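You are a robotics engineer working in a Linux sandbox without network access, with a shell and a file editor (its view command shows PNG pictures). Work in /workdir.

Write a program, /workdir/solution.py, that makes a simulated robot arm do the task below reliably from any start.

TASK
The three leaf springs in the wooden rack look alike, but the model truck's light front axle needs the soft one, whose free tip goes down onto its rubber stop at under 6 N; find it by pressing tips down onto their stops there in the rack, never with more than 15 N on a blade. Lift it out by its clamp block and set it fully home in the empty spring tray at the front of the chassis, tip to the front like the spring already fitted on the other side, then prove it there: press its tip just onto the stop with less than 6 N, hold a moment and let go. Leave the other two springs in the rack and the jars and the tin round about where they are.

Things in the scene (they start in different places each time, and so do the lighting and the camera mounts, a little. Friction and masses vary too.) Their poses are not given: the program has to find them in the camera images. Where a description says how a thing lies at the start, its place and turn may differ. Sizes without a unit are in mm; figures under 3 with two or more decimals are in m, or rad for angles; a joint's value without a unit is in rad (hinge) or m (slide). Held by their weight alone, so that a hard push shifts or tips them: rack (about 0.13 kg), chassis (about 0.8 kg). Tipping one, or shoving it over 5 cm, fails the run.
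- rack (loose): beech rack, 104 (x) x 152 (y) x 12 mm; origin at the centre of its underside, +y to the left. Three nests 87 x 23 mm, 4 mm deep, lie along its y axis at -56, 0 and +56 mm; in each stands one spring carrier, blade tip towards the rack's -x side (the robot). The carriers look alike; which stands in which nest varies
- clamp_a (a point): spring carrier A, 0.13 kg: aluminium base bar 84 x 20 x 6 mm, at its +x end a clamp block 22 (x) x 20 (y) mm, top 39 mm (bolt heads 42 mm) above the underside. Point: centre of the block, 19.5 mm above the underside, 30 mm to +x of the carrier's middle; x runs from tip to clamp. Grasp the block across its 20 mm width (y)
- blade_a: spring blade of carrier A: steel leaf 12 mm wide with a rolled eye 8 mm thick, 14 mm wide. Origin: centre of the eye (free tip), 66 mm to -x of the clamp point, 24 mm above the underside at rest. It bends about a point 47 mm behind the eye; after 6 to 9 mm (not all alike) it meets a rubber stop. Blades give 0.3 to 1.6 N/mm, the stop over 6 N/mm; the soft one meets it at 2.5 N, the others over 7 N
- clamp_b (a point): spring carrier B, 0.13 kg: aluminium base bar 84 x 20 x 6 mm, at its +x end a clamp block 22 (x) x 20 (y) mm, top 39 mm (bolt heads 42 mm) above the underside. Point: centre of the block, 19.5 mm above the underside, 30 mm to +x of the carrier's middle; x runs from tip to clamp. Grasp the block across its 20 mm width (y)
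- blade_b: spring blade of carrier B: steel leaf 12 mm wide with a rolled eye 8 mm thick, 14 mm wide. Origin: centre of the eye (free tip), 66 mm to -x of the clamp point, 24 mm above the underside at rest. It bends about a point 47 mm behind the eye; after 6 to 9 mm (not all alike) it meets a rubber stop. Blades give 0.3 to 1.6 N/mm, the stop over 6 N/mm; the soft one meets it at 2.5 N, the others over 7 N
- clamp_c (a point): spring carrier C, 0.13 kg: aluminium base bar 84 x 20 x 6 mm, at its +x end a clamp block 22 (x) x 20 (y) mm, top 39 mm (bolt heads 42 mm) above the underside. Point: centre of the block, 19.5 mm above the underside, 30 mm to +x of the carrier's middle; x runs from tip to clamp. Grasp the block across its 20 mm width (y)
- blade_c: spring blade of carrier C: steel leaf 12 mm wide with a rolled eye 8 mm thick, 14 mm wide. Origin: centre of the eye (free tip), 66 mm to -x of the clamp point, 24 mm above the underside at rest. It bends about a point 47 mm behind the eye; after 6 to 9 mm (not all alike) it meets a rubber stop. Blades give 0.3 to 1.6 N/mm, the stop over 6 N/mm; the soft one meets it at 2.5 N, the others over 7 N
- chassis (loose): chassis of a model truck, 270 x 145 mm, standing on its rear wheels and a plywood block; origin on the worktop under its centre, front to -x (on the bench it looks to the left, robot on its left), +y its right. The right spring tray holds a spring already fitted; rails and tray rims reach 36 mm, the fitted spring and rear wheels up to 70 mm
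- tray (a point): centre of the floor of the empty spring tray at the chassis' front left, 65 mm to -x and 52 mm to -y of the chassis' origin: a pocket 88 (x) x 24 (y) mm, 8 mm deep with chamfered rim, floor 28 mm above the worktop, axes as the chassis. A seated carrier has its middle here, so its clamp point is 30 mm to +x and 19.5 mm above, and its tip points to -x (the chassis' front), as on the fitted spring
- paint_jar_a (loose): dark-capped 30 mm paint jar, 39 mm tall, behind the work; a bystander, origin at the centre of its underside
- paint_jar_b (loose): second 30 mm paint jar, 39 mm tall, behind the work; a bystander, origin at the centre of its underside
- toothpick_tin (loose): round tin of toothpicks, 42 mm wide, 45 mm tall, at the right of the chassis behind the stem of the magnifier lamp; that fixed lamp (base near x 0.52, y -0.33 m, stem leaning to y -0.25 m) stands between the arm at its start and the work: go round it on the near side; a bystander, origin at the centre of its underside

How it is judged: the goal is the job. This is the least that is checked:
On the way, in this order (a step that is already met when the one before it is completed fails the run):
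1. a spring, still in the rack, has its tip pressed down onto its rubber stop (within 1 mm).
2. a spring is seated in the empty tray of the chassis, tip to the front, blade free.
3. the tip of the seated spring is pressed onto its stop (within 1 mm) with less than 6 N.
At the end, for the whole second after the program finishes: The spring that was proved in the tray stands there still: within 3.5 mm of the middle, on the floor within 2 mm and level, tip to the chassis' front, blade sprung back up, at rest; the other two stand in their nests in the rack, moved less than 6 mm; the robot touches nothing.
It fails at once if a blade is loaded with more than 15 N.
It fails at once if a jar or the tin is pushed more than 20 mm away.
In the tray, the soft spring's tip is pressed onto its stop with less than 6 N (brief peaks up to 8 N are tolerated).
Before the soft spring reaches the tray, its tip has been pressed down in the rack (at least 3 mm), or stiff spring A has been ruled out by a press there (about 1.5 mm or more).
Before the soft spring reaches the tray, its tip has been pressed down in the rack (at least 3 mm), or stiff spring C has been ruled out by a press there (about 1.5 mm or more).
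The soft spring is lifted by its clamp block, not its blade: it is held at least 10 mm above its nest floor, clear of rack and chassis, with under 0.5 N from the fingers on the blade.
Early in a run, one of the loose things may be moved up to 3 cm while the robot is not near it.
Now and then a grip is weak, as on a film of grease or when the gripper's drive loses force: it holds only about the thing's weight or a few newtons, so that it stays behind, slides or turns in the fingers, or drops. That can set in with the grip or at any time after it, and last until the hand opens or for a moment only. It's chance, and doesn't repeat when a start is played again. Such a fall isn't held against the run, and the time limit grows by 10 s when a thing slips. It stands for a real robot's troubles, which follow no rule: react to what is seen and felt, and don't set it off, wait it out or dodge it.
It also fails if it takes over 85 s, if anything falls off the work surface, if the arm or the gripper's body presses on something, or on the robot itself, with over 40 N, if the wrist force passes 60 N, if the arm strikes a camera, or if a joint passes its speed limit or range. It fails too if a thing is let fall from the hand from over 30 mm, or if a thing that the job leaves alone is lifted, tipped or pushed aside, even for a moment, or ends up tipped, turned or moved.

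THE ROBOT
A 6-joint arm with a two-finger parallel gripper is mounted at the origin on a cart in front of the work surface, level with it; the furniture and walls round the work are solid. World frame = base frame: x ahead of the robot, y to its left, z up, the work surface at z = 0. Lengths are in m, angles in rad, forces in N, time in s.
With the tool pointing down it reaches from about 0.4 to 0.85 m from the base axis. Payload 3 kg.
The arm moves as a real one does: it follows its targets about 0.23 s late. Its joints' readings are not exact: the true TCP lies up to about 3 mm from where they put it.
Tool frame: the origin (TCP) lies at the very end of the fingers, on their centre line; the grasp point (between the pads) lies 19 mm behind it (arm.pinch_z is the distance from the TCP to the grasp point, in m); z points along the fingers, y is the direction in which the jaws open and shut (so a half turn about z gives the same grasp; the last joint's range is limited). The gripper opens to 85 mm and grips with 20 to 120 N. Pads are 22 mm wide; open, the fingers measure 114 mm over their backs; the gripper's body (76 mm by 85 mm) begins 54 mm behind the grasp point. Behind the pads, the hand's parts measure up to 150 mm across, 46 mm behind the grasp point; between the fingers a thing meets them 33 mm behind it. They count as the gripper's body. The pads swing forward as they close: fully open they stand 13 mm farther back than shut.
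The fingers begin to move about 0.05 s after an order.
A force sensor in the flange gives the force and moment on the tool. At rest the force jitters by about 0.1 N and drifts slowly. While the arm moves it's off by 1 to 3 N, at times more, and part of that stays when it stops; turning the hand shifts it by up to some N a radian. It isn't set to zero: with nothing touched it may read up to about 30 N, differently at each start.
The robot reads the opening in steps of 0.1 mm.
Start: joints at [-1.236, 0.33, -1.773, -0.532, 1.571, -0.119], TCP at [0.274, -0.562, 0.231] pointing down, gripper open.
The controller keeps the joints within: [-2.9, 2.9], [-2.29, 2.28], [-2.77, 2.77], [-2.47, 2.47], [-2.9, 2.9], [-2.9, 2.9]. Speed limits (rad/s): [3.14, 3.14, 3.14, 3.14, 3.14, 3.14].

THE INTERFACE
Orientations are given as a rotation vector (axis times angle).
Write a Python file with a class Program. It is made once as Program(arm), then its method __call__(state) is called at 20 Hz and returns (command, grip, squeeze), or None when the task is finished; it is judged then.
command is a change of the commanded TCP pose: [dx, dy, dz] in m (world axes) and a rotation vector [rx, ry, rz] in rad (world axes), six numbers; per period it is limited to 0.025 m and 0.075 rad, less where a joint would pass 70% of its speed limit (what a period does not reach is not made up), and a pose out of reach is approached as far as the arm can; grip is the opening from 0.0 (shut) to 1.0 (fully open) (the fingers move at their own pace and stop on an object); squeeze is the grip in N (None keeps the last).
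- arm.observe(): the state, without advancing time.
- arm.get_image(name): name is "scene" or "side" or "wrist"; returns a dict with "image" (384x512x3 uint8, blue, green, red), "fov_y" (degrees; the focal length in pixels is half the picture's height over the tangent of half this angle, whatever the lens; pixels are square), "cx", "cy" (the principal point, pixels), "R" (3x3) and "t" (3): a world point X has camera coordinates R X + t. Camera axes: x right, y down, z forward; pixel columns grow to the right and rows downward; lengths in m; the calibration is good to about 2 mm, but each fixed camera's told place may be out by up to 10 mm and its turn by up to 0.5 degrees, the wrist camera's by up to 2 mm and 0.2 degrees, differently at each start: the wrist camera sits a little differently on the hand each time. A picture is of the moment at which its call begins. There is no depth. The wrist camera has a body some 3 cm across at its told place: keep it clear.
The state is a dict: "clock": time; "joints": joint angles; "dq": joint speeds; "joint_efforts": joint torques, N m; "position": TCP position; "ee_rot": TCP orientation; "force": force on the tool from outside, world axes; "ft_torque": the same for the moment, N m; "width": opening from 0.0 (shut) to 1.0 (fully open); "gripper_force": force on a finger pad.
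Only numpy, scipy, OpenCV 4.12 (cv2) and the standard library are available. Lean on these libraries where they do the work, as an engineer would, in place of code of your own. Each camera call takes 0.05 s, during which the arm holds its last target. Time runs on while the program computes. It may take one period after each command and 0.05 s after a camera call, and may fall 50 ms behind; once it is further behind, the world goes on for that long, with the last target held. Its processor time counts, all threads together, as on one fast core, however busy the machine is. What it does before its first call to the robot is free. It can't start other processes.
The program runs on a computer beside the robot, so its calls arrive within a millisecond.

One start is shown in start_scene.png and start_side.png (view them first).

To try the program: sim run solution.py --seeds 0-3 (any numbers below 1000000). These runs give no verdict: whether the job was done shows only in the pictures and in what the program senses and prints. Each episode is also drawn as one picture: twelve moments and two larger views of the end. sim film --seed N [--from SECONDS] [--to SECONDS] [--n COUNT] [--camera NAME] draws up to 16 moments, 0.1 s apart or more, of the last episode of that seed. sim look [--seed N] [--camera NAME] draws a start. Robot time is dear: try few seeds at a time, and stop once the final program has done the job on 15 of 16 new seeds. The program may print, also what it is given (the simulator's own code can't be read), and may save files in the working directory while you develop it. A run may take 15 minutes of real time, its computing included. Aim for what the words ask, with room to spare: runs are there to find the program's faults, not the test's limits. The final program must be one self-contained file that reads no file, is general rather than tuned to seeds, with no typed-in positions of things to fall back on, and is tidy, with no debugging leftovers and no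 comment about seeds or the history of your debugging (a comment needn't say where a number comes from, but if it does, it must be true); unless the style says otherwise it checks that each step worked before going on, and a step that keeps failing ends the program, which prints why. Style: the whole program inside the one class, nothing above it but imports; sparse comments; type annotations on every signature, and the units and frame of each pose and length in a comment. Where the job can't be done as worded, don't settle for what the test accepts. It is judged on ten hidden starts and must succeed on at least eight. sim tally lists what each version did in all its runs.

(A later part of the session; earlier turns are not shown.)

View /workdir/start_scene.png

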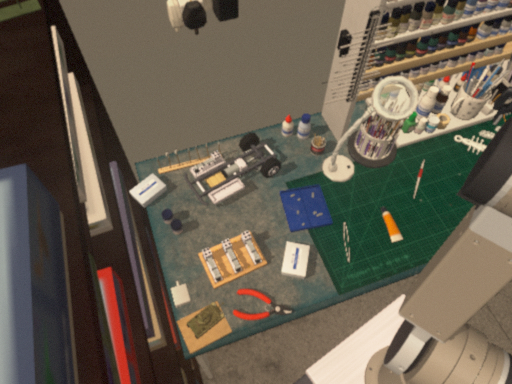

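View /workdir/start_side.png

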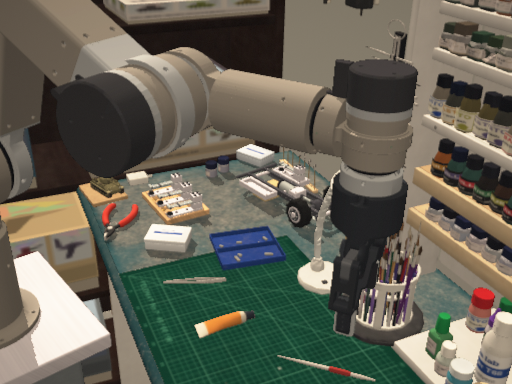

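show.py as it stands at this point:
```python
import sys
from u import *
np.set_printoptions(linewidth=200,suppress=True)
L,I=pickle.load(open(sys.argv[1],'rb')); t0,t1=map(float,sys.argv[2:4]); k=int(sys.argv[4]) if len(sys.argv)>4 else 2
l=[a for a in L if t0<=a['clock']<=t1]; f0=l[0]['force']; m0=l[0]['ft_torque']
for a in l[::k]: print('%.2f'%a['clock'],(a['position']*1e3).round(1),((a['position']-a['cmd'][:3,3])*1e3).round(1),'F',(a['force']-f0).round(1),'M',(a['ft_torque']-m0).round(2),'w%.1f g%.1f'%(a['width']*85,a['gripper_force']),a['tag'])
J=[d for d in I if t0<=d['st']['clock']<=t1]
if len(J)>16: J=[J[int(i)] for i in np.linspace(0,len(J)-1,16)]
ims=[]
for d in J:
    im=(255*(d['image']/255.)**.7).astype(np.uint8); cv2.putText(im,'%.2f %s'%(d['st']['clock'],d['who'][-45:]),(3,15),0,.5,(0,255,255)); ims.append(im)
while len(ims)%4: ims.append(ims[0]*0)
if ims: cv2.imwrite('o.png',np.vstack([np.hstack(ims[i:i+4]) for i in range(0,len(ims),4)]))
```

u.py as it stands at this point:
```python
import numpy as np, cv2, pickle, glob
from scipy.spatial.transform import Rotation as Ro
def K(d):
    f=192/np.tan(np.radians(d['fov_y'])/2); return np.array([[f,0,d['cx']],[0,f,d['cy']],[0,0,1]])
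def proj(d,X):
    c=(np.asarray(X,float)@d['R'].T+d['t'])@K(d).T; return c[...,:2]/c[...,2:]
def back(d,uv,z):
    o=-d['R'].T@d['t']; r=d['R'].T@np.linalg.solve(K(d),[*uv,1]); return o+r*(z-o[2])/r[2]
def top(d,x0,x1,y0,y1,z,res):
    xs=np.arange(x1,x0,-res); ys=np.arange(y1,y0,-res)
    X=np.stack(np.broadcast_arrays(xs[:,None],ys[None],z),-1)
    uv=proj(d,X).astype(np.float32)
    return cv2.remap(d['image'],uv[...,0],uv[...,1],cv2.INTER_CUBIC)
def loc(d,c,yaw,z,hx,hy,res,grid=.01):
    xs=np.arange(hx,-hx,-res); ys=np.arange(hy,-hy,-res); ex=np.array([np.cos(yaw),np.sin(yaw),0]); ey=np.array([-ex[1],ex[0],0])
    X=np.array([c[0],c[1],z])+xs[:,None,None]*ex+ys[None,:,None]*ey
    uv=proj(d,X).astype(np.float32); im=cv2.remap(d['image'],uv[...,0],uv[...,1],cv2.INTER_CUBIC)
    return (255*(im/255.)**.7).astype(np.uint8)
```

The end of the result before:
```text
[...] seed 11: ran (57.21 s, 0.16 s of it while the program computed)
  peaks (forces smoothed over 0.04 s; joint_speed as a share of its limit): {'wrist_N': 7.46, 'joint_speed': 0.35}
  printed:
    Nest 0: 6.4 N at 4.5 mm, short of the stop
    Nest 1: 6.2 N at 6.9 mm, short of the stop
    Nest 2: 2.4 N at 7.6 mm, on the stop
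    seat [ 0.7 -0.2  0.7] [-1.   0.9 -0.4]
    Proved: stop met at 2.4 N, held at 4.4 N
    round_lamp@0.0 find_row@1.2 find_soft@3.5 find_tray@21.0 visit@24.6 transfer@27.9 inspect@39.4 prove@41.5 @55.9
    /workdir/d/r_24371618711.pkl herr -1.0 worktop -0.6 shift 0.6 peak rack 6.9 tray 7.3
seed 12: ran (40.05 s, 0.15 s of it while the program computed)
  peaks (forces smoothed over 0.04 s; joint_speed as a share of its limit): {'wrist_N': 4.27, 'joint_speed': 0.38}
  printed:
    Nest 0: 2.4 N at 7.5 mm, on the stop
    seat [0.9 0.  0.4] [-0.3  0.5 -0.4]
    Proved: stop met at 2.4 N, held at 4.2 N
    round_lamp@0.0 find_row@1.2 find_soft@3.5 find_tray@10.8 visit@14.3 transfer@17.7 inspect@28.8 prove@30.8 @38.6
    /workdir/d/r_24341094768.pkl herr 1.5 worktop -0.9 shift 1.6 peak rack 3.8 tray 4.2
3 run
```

```bash
cd /workdir; python3 show.py d/r_24371618711.pkl 42.8 49 1 | awk '{print}' | cut -c1-130; python3 - <<'E'
from u import *
for fn in sorted(glob.glob('d/r_*')):
    L,I=pickle.load(open(fn,'rb'))
    print(fn,[round(max([a['force'][2] for a in L if k in a['tag']] or [0])-([a['force'][2] for a in L if k in a['tag']] or [0])[0],1) for k in ('lower',)], sum('lower' in a['tag'] for a in L))
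E
```

```text
42.86 [639.6 130.6  68.3] [-0.1  0.1  4.4] F [0. 0. 0.] M [0. 0. 0.] w0.0 g0.0 prove/press/go/move
42.91 [639.6 130.6  68.2] [-0.3  0.2  6.6] F [0.2 0.5 0.1] M [-0.02  0.01 -0.01] w0.0 g0.0 prove/press/go/move
42.96 [639.6 130.6  67.9] [-0.4  0.3  7.5] F [-0.1  0.1  0.1] M [-0.03  0.01  0.  ] w0.0 g0.0 prove/press/go/move
43.01 [639.6 130.6  67. ] [-0.4  0.3  6.6] F [-0.5  0.7  0.4] M [-0.02 -0.   -0.01] w0.0 g0.0 prove/press/go/settle
43.06 [639.6 130.6  65.7] [-0.4  0.3  5.3] F [-0.4  0.6 -0.8] M [ 0.   -0.02 -0.01] w0.0 g0.0 prove/press/go/settle
43.11 [639.6 130.6  64.3] [-0.5  0.3  3.9] F [ 0.4  0.2 -0.7] M [-0.02  0.01  0.02] w0.0 g0.0 prove/press/go/settle
43.16 [639.5 130.6  63.1] [-0.5  0.3  2.7] F [-0.3 -0.2 -1.6] M [-0.01  0.    0.01] w0.0 g0.0 prove/press/go/settle
43.21 [639.5 130.6  62.2] [-0.5  0.3  1.8] F [-0.  -0.1 -0.9] M [-0.03 -0.02 -0.01] w0.0 g0.0 prove/press/go/settle
43.26 [639.5 130.6  61.6] [-0.6  0.3  1.2] F [ 0.1 -0.2 -0.4] M [-0.02  0.01 -0.01] w0.0 g0.0 prove/press/go/settle
43.31 [639.5 130.6  61.2] [-0.6  0.3  0.8] F [ 0.1  0.2 -0.3] M [-0.01  0.01  0.  ] w0.0 g0.0 prove/press/go/settle
43.36 [639.5 130.6  61. ] [-0.6  0.3  0.6] F [-0.1  0.2  0.2] M [-0.01  0.01 -0.01] w0.0 g0.0 prove/press/go/settle
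43.41 [639.5 130.6  60.8] [-0.6  0.3  0.7] F [ 0.3  0.1 -0.6] M [-0.01 -0.   -0.01] w0.0 g0.0 prove/press/sink
43.46 [639.5 130.6  60.7] [-0.5  0.3  0.9] F [-0.1 -0.3 -0.6] M [-0.01 -0.02 -0.01] w0.0 g0.0 prove/press/sink
43.51 [639.5 130.6  60.6] [-0.5  0.3  1.1] F [ 0.6 -0.2 -0.3] M [-0.04  0.   -0.01] w0.0 g0.0 prove/press/sink
43.56 [639.5 130.6  60.5] [-0.5  0.3  1.3] F [ 0.  -0.2 -0.3] M [-0.01  0.01 -0.01] w0.0 g0.0 prove/press/sink
43.61 [639.5 130.6  60.4] [-0.5  0.3  1.5] F [-0.1 -0.2 -0.4] M [-0.01  0.01 -0.  ] w0.0 g0.0 prove/press/sink
43.66 [639.7 130.6  60.3] [-0.3  0.3  1.7] F [-0.3  0.2 -0.8] M [-0.03  0.02 -0.  ] w0.0 g0.0 prove/press/sink
43.71 [640.1 130.6  60.4] [0.1 0.4 2.1] F [ 0.2  0.4 -0.4] M [-0.04 -0.   -0.01] w0.0 g0.0 prove/press/sink
43.76 [640.2 130.6  60.2] [0.1 0.4 2.3] F [-0.   0.2 -0.3] M [-0.04  0.01  0.  ] w0.0 g0.0 prove/press/sink
43.81 [640.2 130.6  60. ] [0.1 0.4 2.3] F [-0.1  0.7 -0.4] M [-0.03  0.01 -0.01] w0.0 g0.0 prove/press/sink
43.86 [640.2 130.6  59.7] [0.2 0.4 2.3] F [ 0.   0.9 -0.5] M [-0.03  0.01  0.  ] w0.0 g0.0 prove/press/sink
43.91 [640.2 130.6  59.4] [0.2 0.4 2.3] F [-0.4  0.8 -0.3] M [-0.03  0.02 -0.01] w0.0 g0.0 prove/press/sink
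43.96 [640.2 130.6  59.1] [0.2 0.4 2.3] F [ 0.2  0.7 -0.7] M [-0.03  0.    0.01] w0.0 g0.0 prove/press/sink
44.01 [640.3 130.6  58.8] [0.2 0.4 2.3] F [-0.   0.7 -0.4] M [-0.02  0.   -0.01] w0.0 g0.0 prove/press/sink
44.06 [640.3 130.6  58.5] [0.2 0.4 2.4] F [ 0.1  1.1 -0.5] M [-0.01  0.01  0.03] w0.0 g0.0 prove/press/sink
44.11 [640.3 130.6  58.3] [0.2 0.4 2.4] F [ 0.1  1.4 -0.5] M [-0.03 -0.01  0.  ] w0.0 g0.0 prove/press/sink
44.16 [640.3 130.6  58. ] [0.2 0.4 2.4] F [ 0.1  1.  -0.6] M [-0.03  0.02 -0.01] w0.0 g0.0 prove/press/sink
44.21 [640.3 130.6  57.7] [0.2 0.4 2.4] F [ 0.2  0.6 -0.5] M [-0.02  0.    0.  ] w0.0 g0.0 prove/press/sink
44.26 [640.3 130.6  57.4] [0.3 0.4 2.4] F [-0.1  0.3 -0. ] M [-0.01  0.01  0.01] w0.0 g0.0 prove/press/sink
44.31 [640.3 130.6  57.1] [0.3 0.4 2.4] F [-0.2  0.1  0.4] M [-0.03  0.01  0.  ] w0.0 g0.0 prove/press/sink
44.36 [640.3 130.6  56.8] [0.3 0.4 2.4] F [-0.4  0.3 -0.1] M [-0.03 -0.01  0.02] w0.0 g0.0 prove/press/sink
44.41 [640.4 130.6  56.5] [0.3 0.4 2.4] F [-0.7  0.5 -0.5] M [-0.03  0.   -0.01] w0.0 g0.0 prove/press/sink
44.46 [640.4 130.6  56.2] [0.3 0.4 2.4] F [-0.2  0.3 -0.3] M [-0.02  0.   -0.02] w0.0 g0.0 prove/press/sink
44.51 [640.4 130.6  55.9] [0.3 0.4 2.5] F [-0.5  0.6 -0.6] M [-0.02  0.01  0.  ] w0.0 g0.0 prove/press/sink
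44.56 [640.4 130.6  55.6] [0.3 0.4 2.5] F [-0.2  0.8 -0.4] M [0.02 0.01 0.01] w0.0 g0.0 prove/press/sink
44.61 [640.4 130.4  55.4] [0.4 0.1 2.5] F [-0.3  0.8  0.1] M [-0.   -0.   -0.01] w0.0 g0.1 prove/press/sink
44.66 [640.4 130.4  55.1] [0.4 0.1 2.5] F [ 0.3  1.  -0.2] M [ 0.03  0.02 -0.01] w0.0 g0.1 prove/press/sink
44.71 [640.4 130.4  54.8] [0.4 0.1 2.5] F [ 0.2  0.8 -0.1] M [0.04 0.03 0.01] w0.0 g0.2 prove/press/sink
44.76 [640.5 130.4  54.5] [0.4 0.1 2.5] F [ 0.8  1.1 -0.4] M [0.04 0.03 0.01] w0.0 g0.2 prove/press/sink
44.81 [640.5 130.4  54.2] [0.4 0.1 2.5] F [ 0.5  1.1 -0.5] M [0.04 0.03 0.01] w0.0 g0.2 prove/press/sink
44.86 [640.5 130.4  53.9] [0.4 0.1 2.5] F [ 0.1  0.5 -0.4] M [ 0.07  0.03 -0.01] w0.0 g0.3 prove/press/sink
44.91 [640.5 130.4  53.6] [0.4 0.1 2.5] F [ 0.3  0.7 -0.3] M [ 0.06  0.04 -0.01] w0.0 g0.3 prove/press/sink
44.96 [640.5 130.4  53.3] [0.4 0.1 2.6] F [ 0.   0.4 -0.2] M [0.07 0.02 0.  ] w0.0 g0.4 prove/press/sink
45.01 [640.5 130.4  53. ] [0.4 0.1 2.6] F [-0.3  0.2 -0. ] M [ 0.08  0.03 -0.01] w0.0 g0.4 prove/press/sink
45.06 [640.5 130.4  52.8] [0.4 0.1 2.6] F [ 0.1  1.1 -0.2] M [0.07 0.03 0.  ] w0.0 g0.5 prove/press/sink
45.11 [640.5 130.4  52.5] [0.5 0.1 2.6] F [-0.4  1.1 -0. ] M [ 0.09  0.03 -0.02] w0.0 g0.5 prove/press/sink
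45.16 [640.5 130.4  52.2] [0.5 0.1 2.6] F [-0.2  0.7  0.2] M [ 0.08  0.01 -0.01] w0.0 g0.6 prove/press/sink
45.21 [640.5 130.4  51.9] [0.5 0.1 2.6] F [-0.7  0.9  0.1] M [ 0.08  0.04 -0.02] w0.0 g0.6 prove/press/sink
45.26 [640.5 130.4  51.6] [0.5 0.1 2.6] F [-0.2  0.5  0.2] M [ 0.08  0.04 -0.01] w0.0 g0.7 prove/press/sink
45.31 [640.5 130.4  51.3] [0.5 0.1 2.6] F [-0.4  0.6  0.2] M [ 0.08  0.06 -0.02] w0.0 g0.7 prove/press/sink
45.36 [640.5 130.4  51. ] [0.5 0.1 2.6] F [-0.5  0.3  0.3] M [ 0.07  0.06 -0.02] w0.0 g0.8 prove/press/sink
45.41 [640.5 130.4  50.7] [0.5 0.1 2.5] F [-0.   0.6  0.5] M [ 0.06  0.06 -0.01] w0.0 g0.8 prove/press/sink
45.46 [640.5 130.4  50.4] [0.5 0.1 2.4] F [-0.3  0.3  0.6] M [ 0.04  0.06 -0.01] w0.0 g0.9 prove/press/sink
45.51 [640.5 130.4  50.1] [0.5 0.1 2.3] F [-0.1 -0.1  0.8] M [ 0.02  0.1  -0.02] w0.0 g0.9 prove/press/sink
45.56 [640.5 130.4  49.8] [0.5 0.1 2.2] F [-0.2  0.   0.9] M [-0.01  0.06 -0.02] w0.0 g1.0 prove/press/sink
45.61 [640.5 130.4  49.5] [0.5 0.1 2. ] F [-0.4 -0.1  1. ] M [-0.06  0.09  0.  ] w0.0 g1.0 prove/press/sink
45.66 [640.5 130.4  49.3] [0.5 0.1 1.9] F [-0.3 -0.2  1.1] M [-0.08  0.08  0.01] w0.0 g1.1 prove/press/sink
45.71 [640.5 130.4  49.1] [0.5 0.1 1.8] F [-0.6 -0.9  1.1] M [-0.12  0.09 -0.01] w0.0 g1.1 prove/press/sink
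45.76 [640.5 130.4  48.9] [0.5 0.1 1.6] F [-1.1 -0.2  1.2] M [-0.13  0.09 -0.02] w0.0 g1.1 prove/press/sink
45.81 [640.5 130.4  48.7] [0.5 0.1 1.5] F [-0.4 -0.1  1.3] M [-0.15  0.08 -0.  ] w0.0 g1.2 prove/press/sink
45.86 [640.5 130.4  48.6] [0.5 0.1 1.4] F [-0.4 -0.1  1.5] M [-0.15  0.09  0.01] w0.0 g1.2 prove/press/sink
45.91 [640.5 130.4  48.5] [0.5 0.1 1.3] F [-0.2 -0.4  1.6] M [-0.17  0.07 -0.  ] w0.0 g1.2 prove/press/sink
45.96 [640.5 130.4  48.4] [0.5 0.1 1.2] F [-0.2 -0.7  1.6] M [-0.17  0.06 -0.02] w0.0 g1.2 prove/press/sink
46.01 [640.5 130.4  48.3] [0.5 0.1 1.2] F [-0.2 -0.3  1.3] M [-0.16  0.06  0.01] w0.0 g1.2 prove/press/sink
46.06 [640.5 130.4  48.3] [0.5 0.1 1.1] F [-0.4 -0.2  1.5] M [-0.18  0.06 -0.02] w0.0 g1.2 prove/press/sink
46.11 [640.5 130.4  48.2] [0.5 0.1 1.1] F [-0.2 -0.4  1.5] M [-0.2   0.06 -0.  ] w0.0 g1.2 prove/press/sink
46.16 [640.5 130.4  48.2] [0.5 0.1 1.1] F [-0.4 -0.5  1.5] M [-0.18  0.04  0.  ] w0.0 g1.3 prove/press/sink
46.21 [640.5 130.4  48.2] [0.5 0.1 1.1] F [-0.1 -0.7  1.7] M [-0.19  0.07 -0.  ] w0.0 g1.4 prove/press/sink
46.26 [640.5 130.4  48.2] [0.5 0.1 1.1] F [-0.2 -0.5  2. ] M [-0.21  0.07 -0.01] w0.0 g1.5 prove/press/sink
46.31 [640.6 130.4  48.2] [0.5 0.1 1.1] F [-0.3 -0.7  2.2] M [-0.2   0.08 -0.02] w0.0 g1.6 prove/press/wait
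46.36 [640.6 130.4  48.1] [0.5 0.1 1.1] F [-0.5 -0.8  2.3] M [-0.19  0.08  0.01] w0.0 g1.6 prove/press/wait
46.41 [640.6 130.4  48.1] [0.5 0.1 1.1] F [-0.4 -0.9  2.2] M [-0.19  0.09 -0.02] w0.0 g1.7 prove/press/wait
46.46 [640.6 130.4  48.1] [0.5 0.1 1. ] F [-0.3 -0.9  2.6] M [-0.2   0.09 -0.  ] w0.0 g1.8 prove/press/wait
46.51 [640.6 130.4  48.1] [0.5 0.1 1. ] F [-0.3 -0.9  2.6] M [-0.21  0.09 -0.  ] w0.0 g1.9 prove/press/wait
46.56 [640.6 130.4  48.1] [0.5 0.1 1. ] F [-0.1 -0.5  2.8] M [-0.21  0.11 -0.01] w0.0 g1.9 prove/press/wait
46.61 [640.6 130.4  48.1] [0.5 0.1 1. ] F [-0.2 -0.7  3.1] M [-0.19  0.08 -0.01] w0.0 g2.0 prove/press/wait
46.66 [640.6 130.4  48.1] [0.5 0.1 1. ] F [-0.2 -0.8  3.2] M [-0.18  0.11 -0.01] w0.0 g2.0 prove/press/wait
46.71 [640.6 130.4  48.1] [0.5 0.1 1. ] F [ 0.  -0.7  3.3] M [-0.2   0.08 -0.  ] w0.0 g2.0 prove/press/wait
46.76 [640.6 130.4  48.1] [0.5 0.1 1. ] F [-0.2 -0.8  3.1] M [-0.21  0.08  0.  ] w0.0 g2.1 prove/press/wait
46.81 [640.6 130.4  48.1] [0.5 0.1 1. ] F [ 0.  -0.6  3.2] M [-0.2   0.09  0.  ] w0.0 g2.1 prove/press/wait
46.86 [640.6 130.4  48.1] [0.5 0.1 1. ] F [-0.3 -0.7  3.4] M [-0.22  0.09  0.  ] w0.0 g2.1 prove/press/wait
46.91 [640.6 130.4  48.1] [0.5 0.1 1. ] F [-0.2 -0.6  3.6] M [-0.22  0.08 -0.02] w0.0 g2.1 prove/press/wait
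46.96 [640.5 130.4  48.1] [0.5 0.1 1. ] F [-0.6 -0.7  3.4] M [-0.2   0.07  0.01] w0.0 g2.1 prove/press/wait
47.01 [640.5 130.4  48. ] [0.5 0.1 1. ] F [-0.1 -0.6  3.6] M [-0.21  0.09 -0.  ] w0.0 g2.2 prove/press/wait
47.06 [640.5 130.4  48. ] [0.4 0.1 1. ] F [ 0.8 -0.6  4.4] M [-0.17 -0.02  0.01] w0.0 g2.3 prove/press/wait
47.11 [640.2 130.4  47.8] [0.2 0.1 0.7] F [1.9 0.4 6.7] M [-0.04 -0.3   0.  ] w-0.0 g3.6 prove/press/wait
47.16 [640.2 130.4  47.8] [0.2 0.1 0.7] F [1.6 0.3 7.1] M [-0.07 -0.25  0.01] w-0.0 g3.7 prove/press/wait
47.21 [640.2 130.4  47.8] [0.2 0.1 0.7] F [1.7 0.3 6.6] M [-0.06 -0.27 -0.01] w-0.0 g3.7 prove/press/wait
47.26 [640.2 130.4  47.8] [0.2 0.1 0.7] F [1.7 0.3 7.1] M [-0.08 -0.27  0.  ] w-0.0 g3.7 prove/press/wait
47.31 [640.2 130.4  47.8] [ 0.2  0.1 -0.3] F [1.6 0.3 7. ] M [-0.07 -0.24  0.01] w-0.0 g3.7 prove/press/move
47.36 [640.2 130.4  47.8] [ 0.2  0.1 -1.5] F [1.7 0.1 6.9] M [-0.07 -0.26 -0.  ] w-0.0 g3.7 prove/press/move
47.41 [640.2 130.4  47.8] [ 0.2  0.1 -3.1] F [1.5 0.3 6.9] M [-0.07 -0.26  0.02] w-0.0 g3.7 prove/press/move
47.46 [640.2 130.4  47.8] [ 0.2  0.1 -4.9] F [1.4 0.5 6.8] M [-0.09 -0.26 -0.  ] w-0.0 g3.7 prove/press/move
47.51 [640.2 130.4  47.8] [ 0.2  0.1 -7.1] F [1.5 0.2 7.1] M [-0.07 -0.25  0.02] w-0.0 g3.7 prove/press/move
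47.56 [640.2 130.4  47.8] [ 0.2  0.1 -9.4] F [1.6 0.1 7.1] M [-0.07 -0.25  0.01] w-0.0 g3.7 prove/press/move
47.61 [640.2 130.4  47.8] [  0.2   0.1 -11.8] F [1.4 0.4 7.2] M [-0.08 -0.27  0.01] w-0.0 g3.7 prove/press/move
47.66 [640.4 130.4  48.5] [  0.3   0.1 -13.3] F [1.2 0.2 1.3] M [-0.07 -0.03 -0.  ] w0.0 g1.1 prove/press/move
47.71 [640.  130.4  49.5] [ -0.1   0.1 -14.1] F [0.7 1.  0.7] M [ 0.04 -0.06 -0.  ] w-0.0 g0.9 prove/press/move
47.76 [639.7 130.2  51.4] [ -0.4  -0.1 -13.7] F [ 0.1  0.8 -0.3] M [ 0.1  -0.03 -0.01] w0.0 g0.6 prove/press/move
47.81 [639.7 129.8  53.9] [ -0.4  -0.5 -12.4] F [-0.   0.7 -1.1] M [ 0.03  0.   -0.  ] w0.0 g0.2 prove/press/move
47.86 [639.7 129.6  56.5] [ -0.4  -0.7 -10.9] F [ 0.9  1.3 -1.8] M [0.01 0.01 0.01] w0.0 g0.0 prove/press/move
47.91 [639.7 129.5  58.9] [-0.3 -0.7 -8.5] F [ 0.3  1.  -1.6] M [-0.    0.01 -0.  ] w0.0 g0.0 prove/press/wait
47.96 [639.7 129.5  61.1] [-0.3 -0.7 -6.3] F [ 0.7  0.8 -1.4] M [-0.02  0.02 -0.  ] w0.0 g0.0 prove/press/wait
48.01 [639.7 129.5  62.9] [-0.4 -0.7 -4.5] F [ 0.4  1.2 -0.7] M [-0.03 -0.    0.01] w0.0 g0.0 prove/press/wait
48.06 [639.7 129.5  64.3] [-0.4 -0.7 -3.1] F [-0.1  0.2 -1.7] M [-0.01  0.   -0.01] w0.0 g0.0 prove/press/wait
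48.11 [639.6 129.5  65.3] [ 0.4 -1.1 -2.1] F [ 0.1  0.2 -1. ] M [-0.02  0.   -0.01] w0.0 g0.0 prove/hover_over_tip/go/move
48.16 [639.6 129.5  66. ] [ 0.4 -1.1 -1.4] F [ 0.1  0.9 -1.8] M [0.01 0.01 0.01] w0.0 g0.0 prove/hover_over_tip/go/settle
48.21 [639.6 129.5  66.5] [ 0.4 -1.1 -0.9] F [ 0.1  0.9 -1.7] M [-0.02  0.01 -0.  ] w0.0 g0.0 prove/hover_over_tip/go/settle
48.26 [639.7 129.5  67. ] [ 0.4 -1.1 -0.4] F [-0.3  0.8 -1.3] M [-0.01  0.   -0.  ] w0.0 g0.0 prove/hover_over_tip/go/settle
48.31 [639.8 129.5  67.4] [ 0.6 -1.1  0. ] F [-0.6  0.9 -0.8] M [-0.01  0.01  0.01] w0.0 g0.0 prove/hover_over_tip/go/settle
48.36 [639.9 129.5  67.8] [ 0.7 -1.1  0.4] F [-0.6  0.8 -0.6] M [-0.02  0.   -0.02] w0.0 g0.0 prove/hover_over_tip/go/settle
48.41 [639.9 129.6  68. ] [ 0.7 -1.1  0.6] F [-0.1  1.2 -0.4] M [-0.04  0.    0.01] w0.0 g0.0 prove/hover_over_tip/go/settle
48.46 [640.  129.5  68.2] [ 0.8 -1.1  0.8] F [-0.3  0.8 -0.8] M [-0.02 -0.    0.  ] w0.0 g0.0 prove/hover_over_tip/go/settle
48.51 [640.  129.6  68.2] [ 0.8 -1.1  0.9] F [-0.2  1.  -1.1] M [-0.01 -0.   -0.  ] w0.0 g0.0 prove/hover_over_tip/go/settle
48.56 [640.  129.6  68.3] [ 0.8 -1.1  0.9] F [-0.2  0.9 -1.1] M [-0.01 -0.01  0.01] w0.0 g0.0 prove/hover_over_tip/go/settle
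48.61 [640.1 129.6  68.4] [ 0.8 -1.1  1. ] F [ 0.1  0.8 -1.2] M [-0.02  0.    0.01] w0.0 g0.0 prove/hover_over_tip/go/settle
48.66 [640.1 129.6  68.4] [ 0.8 -1.1  1. ] F [ 0.   1.  -1.1] M [-0.03 -0.01  0.  ] w0.0 g0.0 prove/hover_over_tip/go/settle
48.71 [639.9 129.5  68.3] [ 0.7 -1.1  0.9] F [ 0.   0.4 -1. ] M [-0.03  0.   -0.  ] w0.0 g0.0 prove/hover_over_tip/go/settle
48.76 [639.5 129.5  68. ] [ 0.3 -1.1  0.6] F [-0.4  0.2 -1.2] M [-0.    0.01  0.01] w0.0 g0.0 prove/hover_over_tip/go/settle
48.81 [639.4 129.5  67.9] [ 0.2 -1.1  0.5] F [-0.5  1.  -0.8] M [-0.02  0.   -0.01] w0.0 g0.0 prove/hover_over_tip/go/settle
48.86 [639.4 129.5  67.9] [ 0.2 -1.1  0.5] F [-0.8  0.9 -0.8] M [-0.01  0.01 -0.02] w0.0 g0.0 prove/hover_over_tip/go/settle
48.91 [639.4 129.5  67.9] [ 0.2 -1.1  0.5] F [-0.3  0.8 -0.7] M [-0.01  0.01  0.  ] w0.0 g0.0 prove/hover_over_tip/go/settle
48.96 [639.4 129.5  67.9] [ 0.2 -1.1  0.5] F [-0.2  0.8 -0.7] M [-0.02  0.01  0.01] w0.0 g0.0 prove/hover_over_tip/go/settle
d/r_23774020059.pkl [0] 0
d/r_23780455974.pkl [0] 0
d/r_23784496583.pkl [0] 0
d/r_23870475946.pkl [0] 0
d/r_23872680703.pkl [0] 0
d/r_23874038562.pkl [0] 0
d/r_23888216531.pkl [0] 0
d/r_23933390531.pkl [0] 0
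d/r_23942157988.pkl [0] 0
d/r_23943728018.pkl [0] 0
d/r_23953228134.pkl [0] 0
d/r_24341094768.pkl [np.float64(1.2)] 41
d/r_24347463087.pkl [np.float64(2.4)] 43
d/r_24371618711.pkl [np.float64(2.6)] 44
```

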